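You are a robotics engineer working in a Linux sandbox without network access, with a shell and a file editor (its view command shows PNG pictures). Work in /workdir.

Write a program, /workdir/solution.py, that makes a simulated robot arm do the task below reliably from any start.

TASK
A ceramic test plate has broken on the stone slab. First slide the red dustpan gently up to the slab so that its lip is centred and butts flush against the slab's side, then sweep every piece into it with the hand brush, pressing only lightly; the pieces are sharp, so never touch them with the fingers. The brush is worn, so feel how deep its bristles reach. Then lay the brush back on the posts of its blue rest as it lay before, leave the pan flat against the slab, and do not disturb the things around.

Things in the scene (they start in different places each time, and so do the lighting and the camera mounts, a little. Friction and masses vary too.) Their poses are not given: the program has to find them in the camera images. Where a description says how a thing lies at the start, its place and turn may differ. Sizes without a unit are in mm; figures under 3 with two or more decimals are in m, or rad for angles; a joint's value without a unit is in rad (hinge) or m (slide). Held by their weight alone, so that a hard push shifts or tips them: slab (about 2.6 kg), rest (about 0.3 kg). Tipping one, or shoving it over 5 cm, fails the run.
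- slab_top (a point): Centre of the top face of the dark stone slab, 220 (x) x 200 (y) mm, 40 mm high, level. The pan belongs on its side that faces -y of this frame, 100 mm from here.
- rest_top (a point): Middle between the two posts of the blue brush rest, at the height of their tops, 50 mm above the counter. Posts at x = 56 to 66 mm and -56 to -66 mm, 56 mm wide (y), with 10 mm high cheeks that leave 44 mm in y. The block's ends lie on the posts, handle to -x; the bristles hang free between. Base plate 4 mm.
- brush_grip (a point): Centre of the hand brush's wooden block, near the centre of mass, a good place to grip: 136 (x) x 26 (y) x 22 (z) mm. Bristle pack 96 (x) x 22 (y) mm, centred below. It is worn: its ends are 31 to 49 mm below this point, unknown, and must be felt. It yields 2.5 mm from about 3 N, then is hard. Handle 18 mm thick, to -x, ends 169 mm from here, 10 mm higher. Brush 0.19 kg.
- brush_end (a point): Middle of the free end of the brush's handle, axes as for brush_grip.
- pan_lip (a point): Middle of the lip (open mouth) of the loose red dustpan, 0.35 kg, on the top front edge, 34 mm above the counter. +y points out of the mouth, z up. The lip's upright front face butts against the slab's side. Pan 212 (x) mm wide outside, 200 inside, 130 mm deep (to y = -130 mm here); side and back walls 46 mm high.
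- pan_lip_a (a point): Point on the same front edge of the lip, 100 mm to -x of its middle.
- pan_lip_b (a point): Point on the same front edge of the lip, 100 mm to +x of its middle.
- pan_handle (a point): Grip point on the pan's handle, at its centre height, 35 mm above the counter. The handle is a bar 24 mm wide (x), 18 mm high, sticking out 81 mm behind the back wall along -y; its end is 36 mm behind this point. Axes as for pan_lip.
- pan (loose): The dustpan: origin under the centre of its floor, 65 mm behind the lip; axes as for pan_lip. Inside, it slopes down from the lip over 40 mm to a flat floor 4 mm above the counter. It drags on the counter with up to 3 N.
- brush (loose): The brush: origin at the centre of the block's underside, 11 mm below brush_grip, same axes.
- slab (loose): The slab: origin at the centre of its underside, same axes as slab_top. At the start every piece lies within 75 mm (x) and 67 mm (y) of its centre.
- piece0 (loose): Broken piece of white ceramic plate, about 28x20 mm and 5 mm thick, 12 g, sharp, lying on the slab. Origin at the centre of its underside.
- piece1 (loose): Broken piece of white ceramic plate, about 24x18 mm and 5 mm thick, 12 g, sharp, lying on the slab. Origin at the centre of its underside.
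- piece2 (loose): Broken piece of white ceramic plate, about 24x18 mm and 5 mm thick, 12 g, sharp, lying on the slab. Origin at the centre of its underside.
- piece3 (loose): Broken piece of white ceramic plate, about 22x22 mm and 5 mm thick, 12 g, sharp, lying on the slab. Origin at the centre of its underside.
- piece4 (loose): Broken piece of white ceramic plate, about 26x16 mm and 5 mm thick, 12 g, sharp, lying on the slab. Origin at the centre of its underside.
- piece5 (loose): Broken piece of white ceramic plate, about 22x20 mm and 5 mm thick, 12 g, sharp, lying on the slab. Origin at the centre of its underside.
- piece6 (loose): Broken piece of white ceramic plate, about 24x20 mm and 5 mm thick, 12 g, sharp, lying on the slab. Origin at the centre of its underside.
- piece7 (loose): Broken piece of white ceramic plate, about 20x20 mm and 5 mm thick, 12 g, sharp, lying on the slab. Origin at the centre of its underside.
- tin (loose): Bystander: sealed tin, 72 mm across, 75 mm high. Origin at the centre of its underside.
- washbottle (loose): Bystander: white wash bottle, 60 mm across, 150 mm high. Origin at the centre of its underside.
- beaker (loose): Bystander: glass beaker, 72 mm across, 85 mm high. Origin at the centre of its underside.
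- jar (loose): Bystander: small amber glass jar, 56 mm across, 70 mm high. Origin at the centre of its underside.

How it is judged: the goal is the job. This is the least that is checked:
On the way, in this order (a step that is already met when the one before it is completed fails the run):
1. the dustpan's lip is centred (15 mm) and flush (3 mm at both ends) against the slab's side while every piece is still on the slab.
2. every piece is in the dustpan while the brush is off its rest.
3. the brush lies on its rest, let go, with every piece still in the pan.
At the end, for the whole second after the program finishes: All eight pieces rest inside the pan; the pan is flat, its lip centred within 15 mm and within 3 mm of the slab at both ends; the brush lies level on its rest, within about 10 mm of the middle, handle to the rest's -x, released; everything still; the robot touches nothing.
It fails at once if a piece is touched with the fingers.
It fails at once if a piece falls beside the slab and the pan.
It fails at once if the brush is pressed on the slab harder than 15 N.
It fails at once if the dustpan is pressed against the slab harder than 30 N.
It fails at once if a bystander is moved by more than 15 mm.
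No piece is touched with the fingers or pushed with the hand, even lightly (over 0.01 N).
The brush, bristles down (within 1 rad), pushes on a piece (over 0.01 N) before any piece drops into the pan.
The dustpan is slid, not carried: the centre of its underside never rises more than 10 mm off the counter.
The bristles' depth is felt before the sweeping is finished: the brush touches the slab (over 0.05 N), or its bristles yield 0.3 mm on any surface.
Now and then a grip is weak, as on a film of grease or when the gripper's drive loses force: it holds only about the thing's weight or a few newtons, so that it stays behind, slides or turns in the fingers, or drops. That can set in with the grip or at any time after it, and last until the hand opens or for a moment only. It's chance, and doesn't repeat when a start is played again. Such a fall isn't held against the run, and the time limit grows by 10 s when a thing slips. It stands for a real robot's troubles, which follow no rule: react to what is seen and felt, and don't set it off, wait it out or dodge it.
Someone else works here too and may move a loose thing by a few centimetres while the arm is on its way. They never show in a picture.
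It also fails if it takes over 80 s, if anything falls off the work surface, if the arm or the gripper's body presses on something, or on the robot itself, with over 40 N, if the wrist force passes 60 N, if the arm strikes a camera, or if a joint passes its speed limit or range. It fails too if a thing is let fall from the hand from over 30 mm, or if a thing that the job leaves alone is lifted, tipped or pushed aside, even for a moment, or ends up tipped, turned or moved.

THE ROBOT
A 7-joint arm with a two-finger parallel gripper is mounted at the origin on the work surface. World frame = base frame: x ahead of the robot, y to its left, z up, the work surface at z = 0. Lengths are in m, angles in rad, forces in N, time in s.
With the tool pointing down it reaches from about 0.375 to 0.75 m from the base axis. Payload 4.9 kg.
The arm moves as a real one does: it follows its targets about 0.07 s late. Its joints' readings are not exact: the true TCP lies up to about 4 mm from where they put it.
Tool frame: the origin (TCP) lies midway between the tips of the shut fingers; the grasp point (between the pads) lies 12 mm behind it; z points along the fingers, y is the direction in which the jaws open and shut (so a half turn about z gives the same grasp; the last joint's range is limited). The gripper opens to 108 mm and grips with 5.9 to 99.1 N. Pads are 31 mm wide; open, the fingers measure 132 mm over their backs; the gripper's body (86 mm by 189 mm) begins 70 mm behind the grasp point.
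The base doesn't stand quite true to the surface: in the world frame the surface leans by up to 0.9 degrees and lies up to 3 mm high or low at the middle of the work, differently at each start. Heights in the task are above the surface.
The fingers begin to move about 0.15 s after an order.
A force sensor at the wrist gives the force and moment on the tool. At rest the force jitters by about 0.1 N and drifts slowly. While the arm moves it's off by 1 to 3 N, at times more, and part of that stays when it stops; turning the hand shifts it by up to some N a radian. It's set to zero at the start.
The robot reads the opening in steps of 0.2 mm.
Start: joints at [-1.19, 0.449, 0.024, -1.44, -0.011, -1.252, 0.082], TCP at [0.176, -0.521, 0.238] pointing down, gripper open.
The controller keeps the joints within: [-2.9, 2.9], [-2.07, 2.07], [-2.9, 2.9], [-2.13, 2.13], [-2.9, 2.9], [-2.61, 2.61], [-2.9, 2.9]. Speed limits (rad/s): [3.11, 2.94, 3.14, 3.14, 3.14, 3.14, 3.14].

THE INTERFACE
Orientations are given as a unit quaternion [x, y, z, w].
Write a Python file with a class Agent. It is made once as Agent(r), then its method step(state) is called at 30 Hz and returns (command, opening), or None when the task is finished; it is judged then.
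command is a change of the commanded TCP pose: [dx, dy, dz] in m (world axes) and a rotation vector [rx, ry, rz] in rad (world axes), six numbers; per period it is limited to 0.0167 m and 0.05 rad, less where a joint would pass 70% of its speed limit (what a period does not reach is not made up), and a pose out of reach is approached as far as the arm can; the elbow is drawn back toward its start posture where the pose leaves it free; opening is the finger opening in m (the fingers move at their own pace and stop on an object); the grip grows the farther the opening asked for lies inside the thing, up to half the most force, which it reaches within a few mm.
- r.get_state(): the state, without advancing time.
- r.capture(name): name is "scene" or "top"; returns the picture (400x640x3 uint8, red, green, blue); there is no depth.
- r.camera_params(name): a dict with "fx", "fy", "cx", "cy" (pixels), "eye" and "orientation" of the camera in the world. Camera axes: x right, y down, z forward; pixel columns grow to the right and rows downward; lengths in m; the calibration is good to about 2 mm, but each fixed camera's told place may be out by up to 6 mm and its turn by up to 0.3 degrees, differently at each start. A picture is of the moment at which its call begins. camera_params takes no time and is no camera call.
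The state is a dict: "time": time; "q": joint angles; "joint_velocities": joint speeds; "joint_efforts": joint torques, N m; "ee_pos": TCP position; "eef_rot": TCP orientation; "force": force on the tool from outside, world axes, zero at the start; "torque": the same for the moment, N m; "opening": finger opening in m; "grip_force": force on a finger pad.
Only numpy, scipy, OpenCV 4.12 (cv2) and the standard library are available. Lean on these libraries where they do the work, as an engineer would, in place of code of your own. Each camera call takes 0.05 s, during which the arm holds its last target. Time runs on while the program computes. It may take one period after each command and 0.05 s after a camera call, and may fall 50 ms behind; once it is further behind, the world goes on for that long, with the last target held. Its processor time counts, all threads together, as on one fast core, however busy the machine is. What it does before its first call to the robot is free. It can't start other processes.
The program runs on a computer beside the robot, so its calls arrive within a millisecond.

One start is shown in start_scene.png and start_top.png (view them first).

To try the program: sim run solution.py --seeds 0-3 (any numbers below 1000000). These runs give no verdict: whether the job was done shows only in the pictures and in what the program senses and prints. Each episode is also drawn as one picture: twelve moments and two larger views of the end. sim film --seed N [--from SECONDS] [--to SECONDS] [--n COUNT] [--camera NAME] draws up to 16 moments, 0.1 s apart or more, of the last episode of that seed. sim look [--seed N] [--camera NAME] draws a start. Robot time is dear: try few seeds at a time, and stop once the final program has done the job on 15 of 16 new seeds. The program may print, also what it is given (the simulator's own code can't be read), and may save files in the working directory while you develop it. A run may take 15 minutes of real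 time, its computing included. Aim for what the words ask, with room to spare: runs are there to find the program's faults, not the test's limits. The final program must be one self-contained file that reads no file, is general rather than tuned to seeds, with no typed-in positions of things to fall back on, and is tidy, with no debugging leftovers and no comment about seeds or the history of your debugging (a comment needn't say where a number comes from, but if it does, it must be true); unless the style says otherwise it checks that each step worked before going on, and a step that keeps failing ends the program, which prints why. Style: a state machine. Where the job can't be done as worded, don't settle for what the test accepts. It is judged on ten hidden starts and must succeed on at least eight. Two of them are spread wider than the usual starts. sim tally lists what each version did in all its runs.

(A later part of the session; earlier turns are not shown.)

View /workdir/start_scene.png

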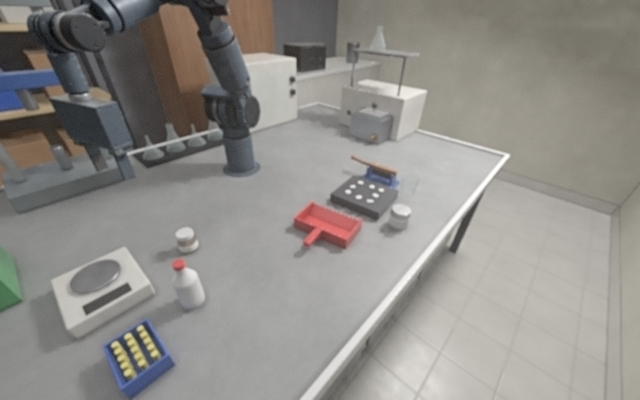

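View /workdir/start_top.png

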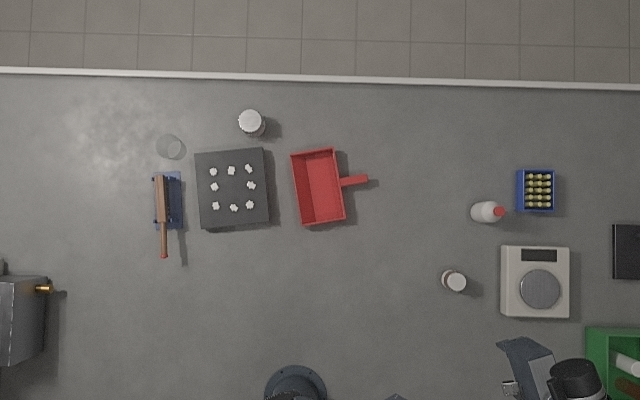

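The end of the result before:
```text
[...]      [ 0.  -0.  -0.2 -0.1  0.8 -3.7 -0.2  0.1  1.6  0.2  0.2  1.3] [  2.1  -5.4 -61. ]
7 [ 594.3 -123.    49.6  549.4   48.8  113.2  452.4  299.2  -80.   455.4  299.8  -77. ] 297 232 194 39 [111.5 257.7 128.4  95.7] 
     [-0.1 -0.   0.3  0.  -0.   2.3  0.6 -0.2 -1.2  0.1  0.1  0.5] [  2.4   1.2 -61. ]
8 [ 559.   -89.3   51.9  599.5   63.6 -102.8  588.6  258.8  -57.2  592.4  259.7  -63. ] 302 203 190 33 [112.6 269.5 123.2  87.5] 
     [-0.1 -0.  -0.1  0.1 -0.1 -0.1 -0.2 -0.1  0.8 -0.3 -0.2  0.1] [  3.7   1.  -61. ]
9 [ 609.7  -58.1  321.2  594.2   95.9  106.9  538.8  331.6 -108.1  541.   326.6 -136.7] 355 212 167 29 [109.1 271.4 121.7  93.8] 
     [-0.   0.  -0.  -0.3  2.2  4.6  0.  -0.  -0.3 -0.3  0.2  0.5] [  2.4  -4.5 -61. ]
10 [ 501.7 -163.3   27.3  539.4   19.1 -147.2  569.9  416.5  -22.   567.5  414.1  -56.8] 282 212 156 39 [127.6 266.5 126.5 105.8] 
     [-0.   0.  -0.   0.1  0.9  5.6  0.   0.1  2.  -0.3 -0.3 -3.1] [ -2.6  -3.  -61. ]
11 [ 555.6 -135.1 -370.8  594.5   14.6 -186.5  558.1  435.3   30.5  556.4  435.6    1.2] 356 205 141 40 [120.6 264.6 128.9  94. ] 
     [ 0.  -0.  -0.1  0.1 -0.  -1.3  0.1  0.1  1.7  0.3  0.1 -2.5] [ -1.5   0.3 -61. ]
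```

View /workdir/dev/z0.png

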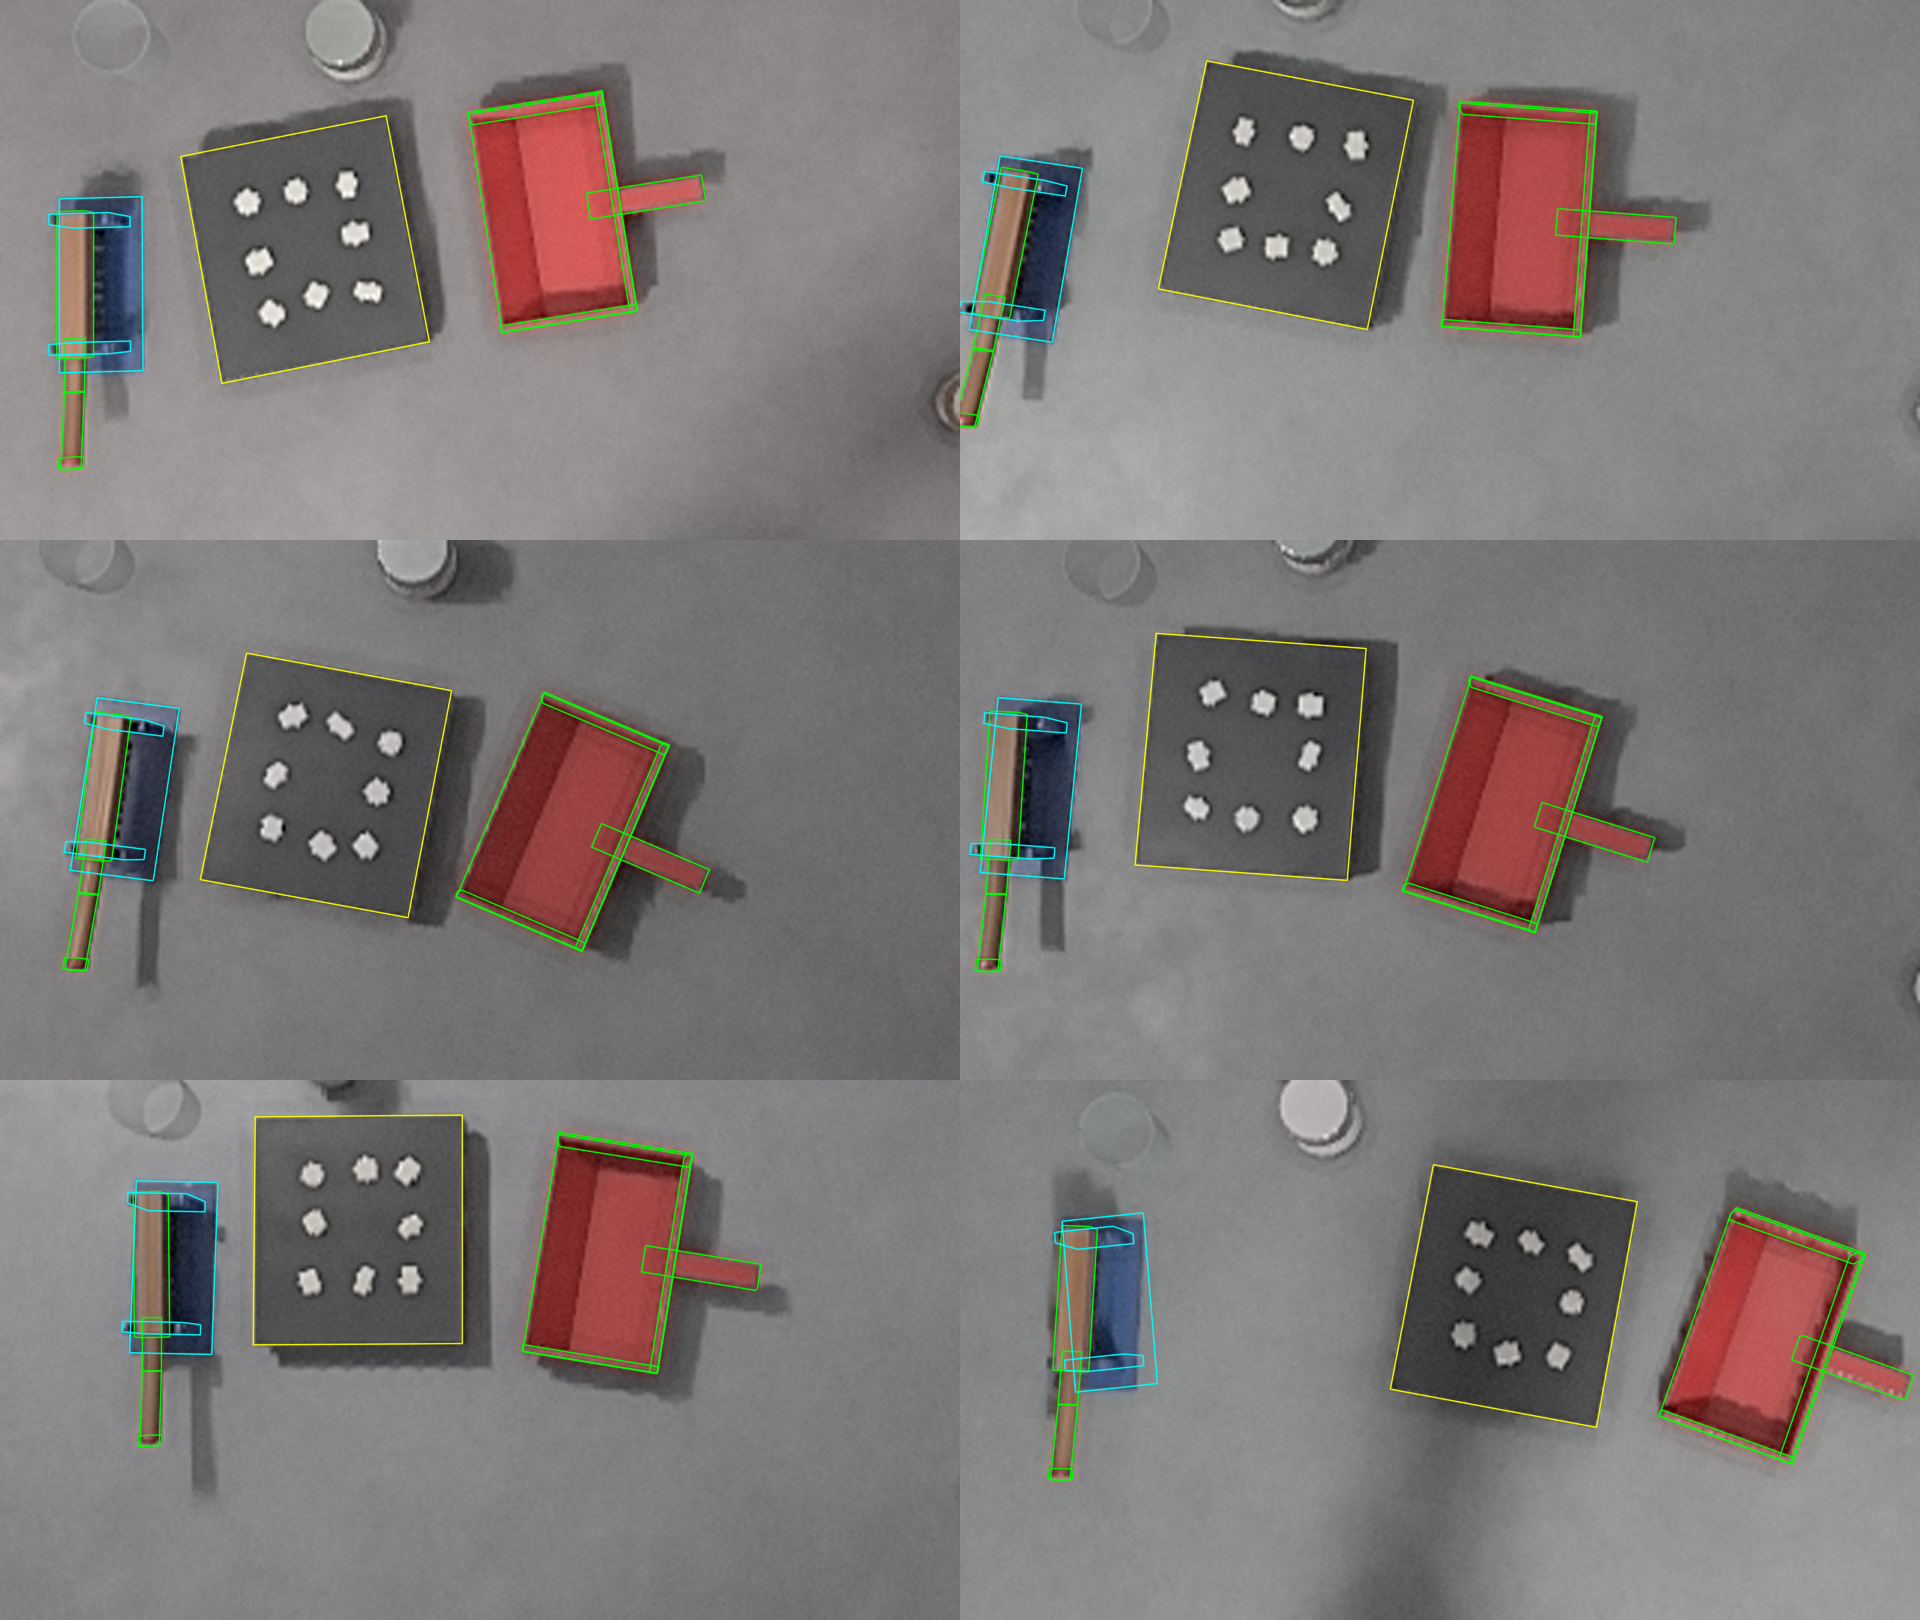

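```bash
cd /workdir; cat > dev/ctl.py <<'E'

# ------------------------------------------------------------------- agent
DT = 1/30
def tool_rotation(yaw):
    return Rotation.from_euler("ZX", [yaw, np.pi])

class Agent:
    def __init__(self, r):
        self.r = r
        self.state = r.get_state()
        self.offset = np.zeros(3)
        self.target = self.state["ee_pos"].copy()
        self.turn = Rotation.from_quat(self.state["eef_rot"])
        self.opening = 0.07
        self.machine = self.run()
    def step(self, state):
        self.state = state
        c = next(self.machine, None)
        return None if c is None else (c, self.opening)
    def look(self, name="top", n=2):
        return View([self.r.capture(name) for _ in range(n)], self.r.camera_params(name))
    def here(self):
        return self.state["ee_pos"] + 0.012*UP - self.offset
    def command(self, p, turn=None):
        turn = self.turn if turn is None else turn
        c = np.r_[p - self.target, (turn*self.turn.inv()).as_rotvec()]
        self.target, self.turn = p.copy(), turn
        return c
    def wait(self, t):
        for _ in range(round(t/DT)): yield np.zeros(6)
    def move(self, p, yaw=None, speed=0.25, settle=0.2):
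        p0, r0 = self.target.copy(), self.turn
        p1 = np.asarray(p) + self.offset - 0.012*UP
        rv = np.zeros(3) if yaw is None else (tool_rotation(yaw)*r0.inv()).as_rotvec()
        d = np.linalg.norm(p1-p0)
        T = max(1.57*d/speed, 1.57*np.linalg.norm(rv)/1.0, np.sqrt(5*d/1.0), 0.1)
        n = int(np.ceil(T/DT))
        for k in range(1,n+1):
            s = (1-np.cos(np.pi*k/n))/2
            yield self.command(p0+s*(p1-p0), Rotation.from_rotvec(s*rv)*r0)
        yield from self.wait(settle)
    def probe(self, d, reach, speed, force):
        base = self.state["force"].copy()
        for _ in range(int(reach/speed/DT)):
            yield self.command(self.target + d*speed*DT)
            if (base - self.state["force"]) @ d > force:
                return True
        return False
    def say(self,*a):
        np.set_printoptions(precision=4,suppress=True,linewidth=200)
        print('%.2f'%self.state['time'],*a,'| err',(self.state['ee_pos']-self.target)*1000,self.state['force'],self.state['opening'],round(self.state['grip_force'],1))
    def run(self):
        v = self.look()
        pan,n=locate(v,'red',PAN,0,(0.55,0),(0.25,0.55),np.arange(-1,1,0.08))
        slab,c=locate_slab(v,pan.world([0,0.17,0]),0.16,pan.yaw+np.arange(-.7,.7,0.06))
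        br,nb=locate(v,'wood',BRUSH,BRUSH_ON_REST,(0.55,0),(0.25,0.6),np.arange(-1,1,0.06))
        h = pan.world(PAN_HANDLE)
        yield from self.move([*h[:2],0.23], pan.yaw-np.pi/2, 0.4, 0)
        yield from self.move([*h[:2],0.095])
        v = self.look(); self.look('scene')
        pan2,n=locate(v,'red',PAN,0,pan.pos,0.07,pan.yaw+np.arange(-.4,.41,0.08))
        self.say('hover',pan.values,pan2.values,n); pan=pan2; h = pan.world(PAN_HANDLE)
        yield from self.move([*h[:2],0.095], pan.yaw-np.pi/2)
        yield from self.move(h, speed=0.12)
        self.opening=0.01
        yield from self.wait(1.0)
        v = self.look(); self.look('scene')
        pan,n=locate(v,'red',PAN,0,pan.pos,0.03,pan.yaw+np.arange(-.16,.17,0.08))
        g = pan.local(self.here()); self.say('gripped',pan.values,n,g)
        self.offset += pan.rot[:,0]*g[0]; g[0]=0
        hyaw = self.turn.as_euler('ZYX')[0]
        yield from self.move(slab.world(g+[0,-0.108,0]), hyaw+slab.yaw-pan.yaw, 0.08)
        v = self.look()
        pan,n=locate(v,'red',PAN,0,slab.world([0,-.108,0]),0.03,slab.yaw+np.arange(-.16,.17,0.08))
        self.say('predock',slab.local(pan.pos),pan.yaw-slab.yaw,n)
        ok = yield from self.probe(slab.rot[:,1],0.012,0.008,5)
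        yield from self.wait(0.3); self.say('butt',ok,slab.local(self.here())-g)
        self.opening=0.044
        yield from self.wait(0.6)
        ok = yield from self.probe(slab.rot[:,1],0.045,0.01,5)
        yield from self.wait(0.3)
        e = slab.local(self.here())[1]-(-0.1-0.13-0.0155); self.say('seat',ok,e)
        self.offset += slab.rot[:,1]*e
        yield from self.move(self.here()-slab.rot[:,1]*0.01,settle=0)
        yield from self.move([*self.here()[:2],0.16],settle=0)
        self.opening=0
        yield from self.move([*br.pos[:2],0.16],br.yaw,0.4,0)
        yield from self.move([*br.pos[:2],0.072+0.012+0.02])
        v = self.look(); self.look('scene')
        pan,n=locate(v,'red',PAN,0,pan.pos,0.03,pan.yaw+np.arange(-.16,.17,0.08))
        slab2,c=locate_slab(v,slab.pos,0.06,slab.yaw+np.arange(-.18,.2,0.06))
        br2,nb=locate(v,'wood',BRUSH,BRUSH_ON_REST,br.pos,0.06,br.yaw+np.arange(-.3,.31,0.06))
        self.say('docked',slab2.local(pan.pos),pan.yaw-slab2.yaw,n,slab2.values-slab.values,c,br2.values-br.values,nb)
        slab=slab2
        ok = yield from self.probe(-UP,0.035,0.012,2.5)
        yield from self.wait(0.2)
        e=self.here()[2]-0.084; self.say('brush top',ok,e); self.offset[2]+=e
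        yield from self.move([*br.pos[:2],0.092],settle=0)
        self.opening=0.06
        yield from self.wait(0.8)
        yield from self.move(br.pos,speed=0.1)
        self.opening=0.01
        yield from self.wait(1.0)
        v = self.look(); self.look('scene')
        br2,nb=fit([v],'wood',BRUSH,br); self.say('gripped',br2.local(self.here()),br2.yaw-br.yaw,nb)
        yield from self.move(br.pos+0.015*UP); self.look(); self.look('scene')
        yield from self.move(br.pos+0.05*UP); self.look(); self.look('scene')
        zc=None
        for x in (-0.04,0.04):
            yield from self.move(slab.world([x,0.089,0.1 if zc is None else zc+0.01]),slab.yaw,0.2); self.look(); self.look('scene')
            ok = yield from self.probe(-UP,0.04,0.012,2.0)
            self.say('contact',ok,self.here()); zc=self.here()[2]
            yield from self.wait(0.3); self.say('contact',ok,self.here())
            if x<0:
                ok = yield from self.probe(-UP,0.002,0.002,4.0)
                yield from self.move(slab.world([x,0.089,zc-0.0005]))
            base=self.state['force'][2]
            for k in range(int(0.19/0.06/DT)):
                dz = 0.0003 if self.state['force'][2]-base>4 else 0
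                yield self.command(self.target - slab.rot[:,1]*0.06*DT+dz*UP)
            yield from self.wait(0.2); self.say('end',slab.local(self.here()))
            yield from self.move(slab.world([x,-0.085,zc+0.01]),settle=0)
            yield from self.move(slab.world([x,0.089,zc+0.01]),speed=0.25); self.look(); self.look('scene')
        yield from self.move(slab.world([-0.04,0.089,0.111]),settle=0)
        yield from self.move(br.pos+0.05*UP,br.yaw); self.look(); self.look('scene')
        yield from self.move(br.pos+0.006*UP,speed=0.08)
        ok = yield from self.probe(-UP,0.012,0.008,2.5)
        yield from self.wait(0.2); self.say('down',ok,self.here())
        self.opening=0.06
        yield from self.wait(0.7)
        yield from self.move(br.pos+0.1*UP); self.look(); self.look('scene')
E
cat > dev/logwrap.py <<'E'

import pickle as _pk, os as _os
_A = Agent
class _R:
    def __init__(s, r): s.r=r; s.caps=[]
    def get_state(s): return s.r.get_state()
    def camera_params(s,n): return s.r.camera_params(n)
    def capture(s,n):
        im=s.r.capture(n); s.caps.append((n,s.r.get_state(),im,s.a.offset.copy() if hasattr(s,'a') else None)); return im
class Agent(_A):
    def __init__(s, r):
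        s._r=_R(r); s._log=[]
        super().__init__(s._r); s._r.a=s
    def _dump(s):
        k=len([f for f in _os.listdir('/workdir/dev') if f.startswith('r_')])
        _pk.dump(dict(log=s._log,caps=s._r.caps,top=s._r.camera_params('top'),scene=s._r.camera_params('scene')),open('/workdir/dev/r_%d.pkl'%k,'wb')); print('log r_%d'%k)
    def step(s, st):
        try: o=super().step(st)
        except Exception: s._dump(); raise
        s._log.append((st,s.target.copy(),s.opening))
        if o is None: s._dump()
        return o
E
cat dev/vis.py dev/ctl.py dev/logwrap.py > dev/try.py; time sim run dev/try.py --seeds 0
```

```text
seed 0: stopped at 5.27 s: the force at the wrist passed 60 N (5.27 s, 0.3 s of it while the program computed)
  peaks (forces smoothed over 0.04 s; joint_speed as a share of its limit): {'wrist_N': 64.97, 'joint_speed': 0.35}
  printed:
    3.53 hover [ 0.5758  0.0269  0.     -0.0828  0.      0.    ] [0.5481 0.0683 0.     0.3833 0.     0.    ] 34 | err [-0.5739 -0.3746  0.2091] [ 0.1064  0.1935 -0.4008] 0.069978 0.0
seed 0 drawn, picture: /workdir/pics/film_13_0.png
1 run

real	0m22.466s
user	0m0.063s
sys	0m0.009s
```

View /workdir/pics/film_13_0.png

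```bash
cd /workdir; ls dev; sim film --seed 0 --from 2.5 --to 5.2 --n 4 --camera top
```

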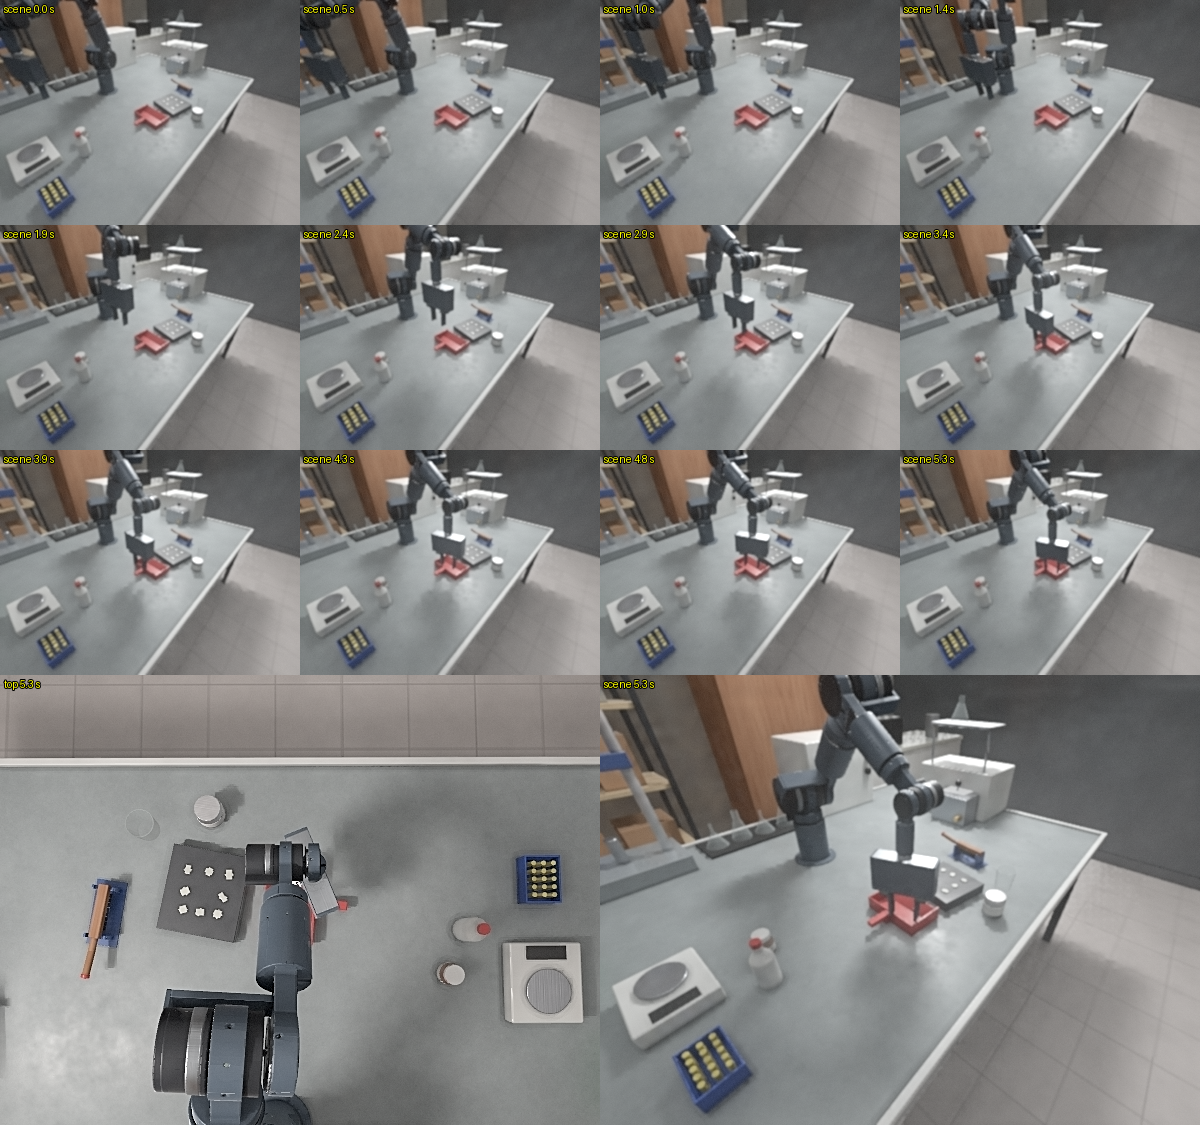

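```text
ctl.py
g_0.pkl
g_1.pkl
g_10.pkl
g_11.pkl
g_2.pkl
g_3.pkl
g_4.pkl
g_5.pkl
g_6.pkl
g_7.pkl
g_8.pkl
g_9.pkl
grab.py
logwrap.py
m_scene.png
m_top.png
mont.py
rect.py
try.py
tv.py
vis.py
z.png
z0.png
z1.png
z2.png
zoom.py
picture: /workdir/pics/part_0_0.png
```

View /workdir/pics/part_0_0.png

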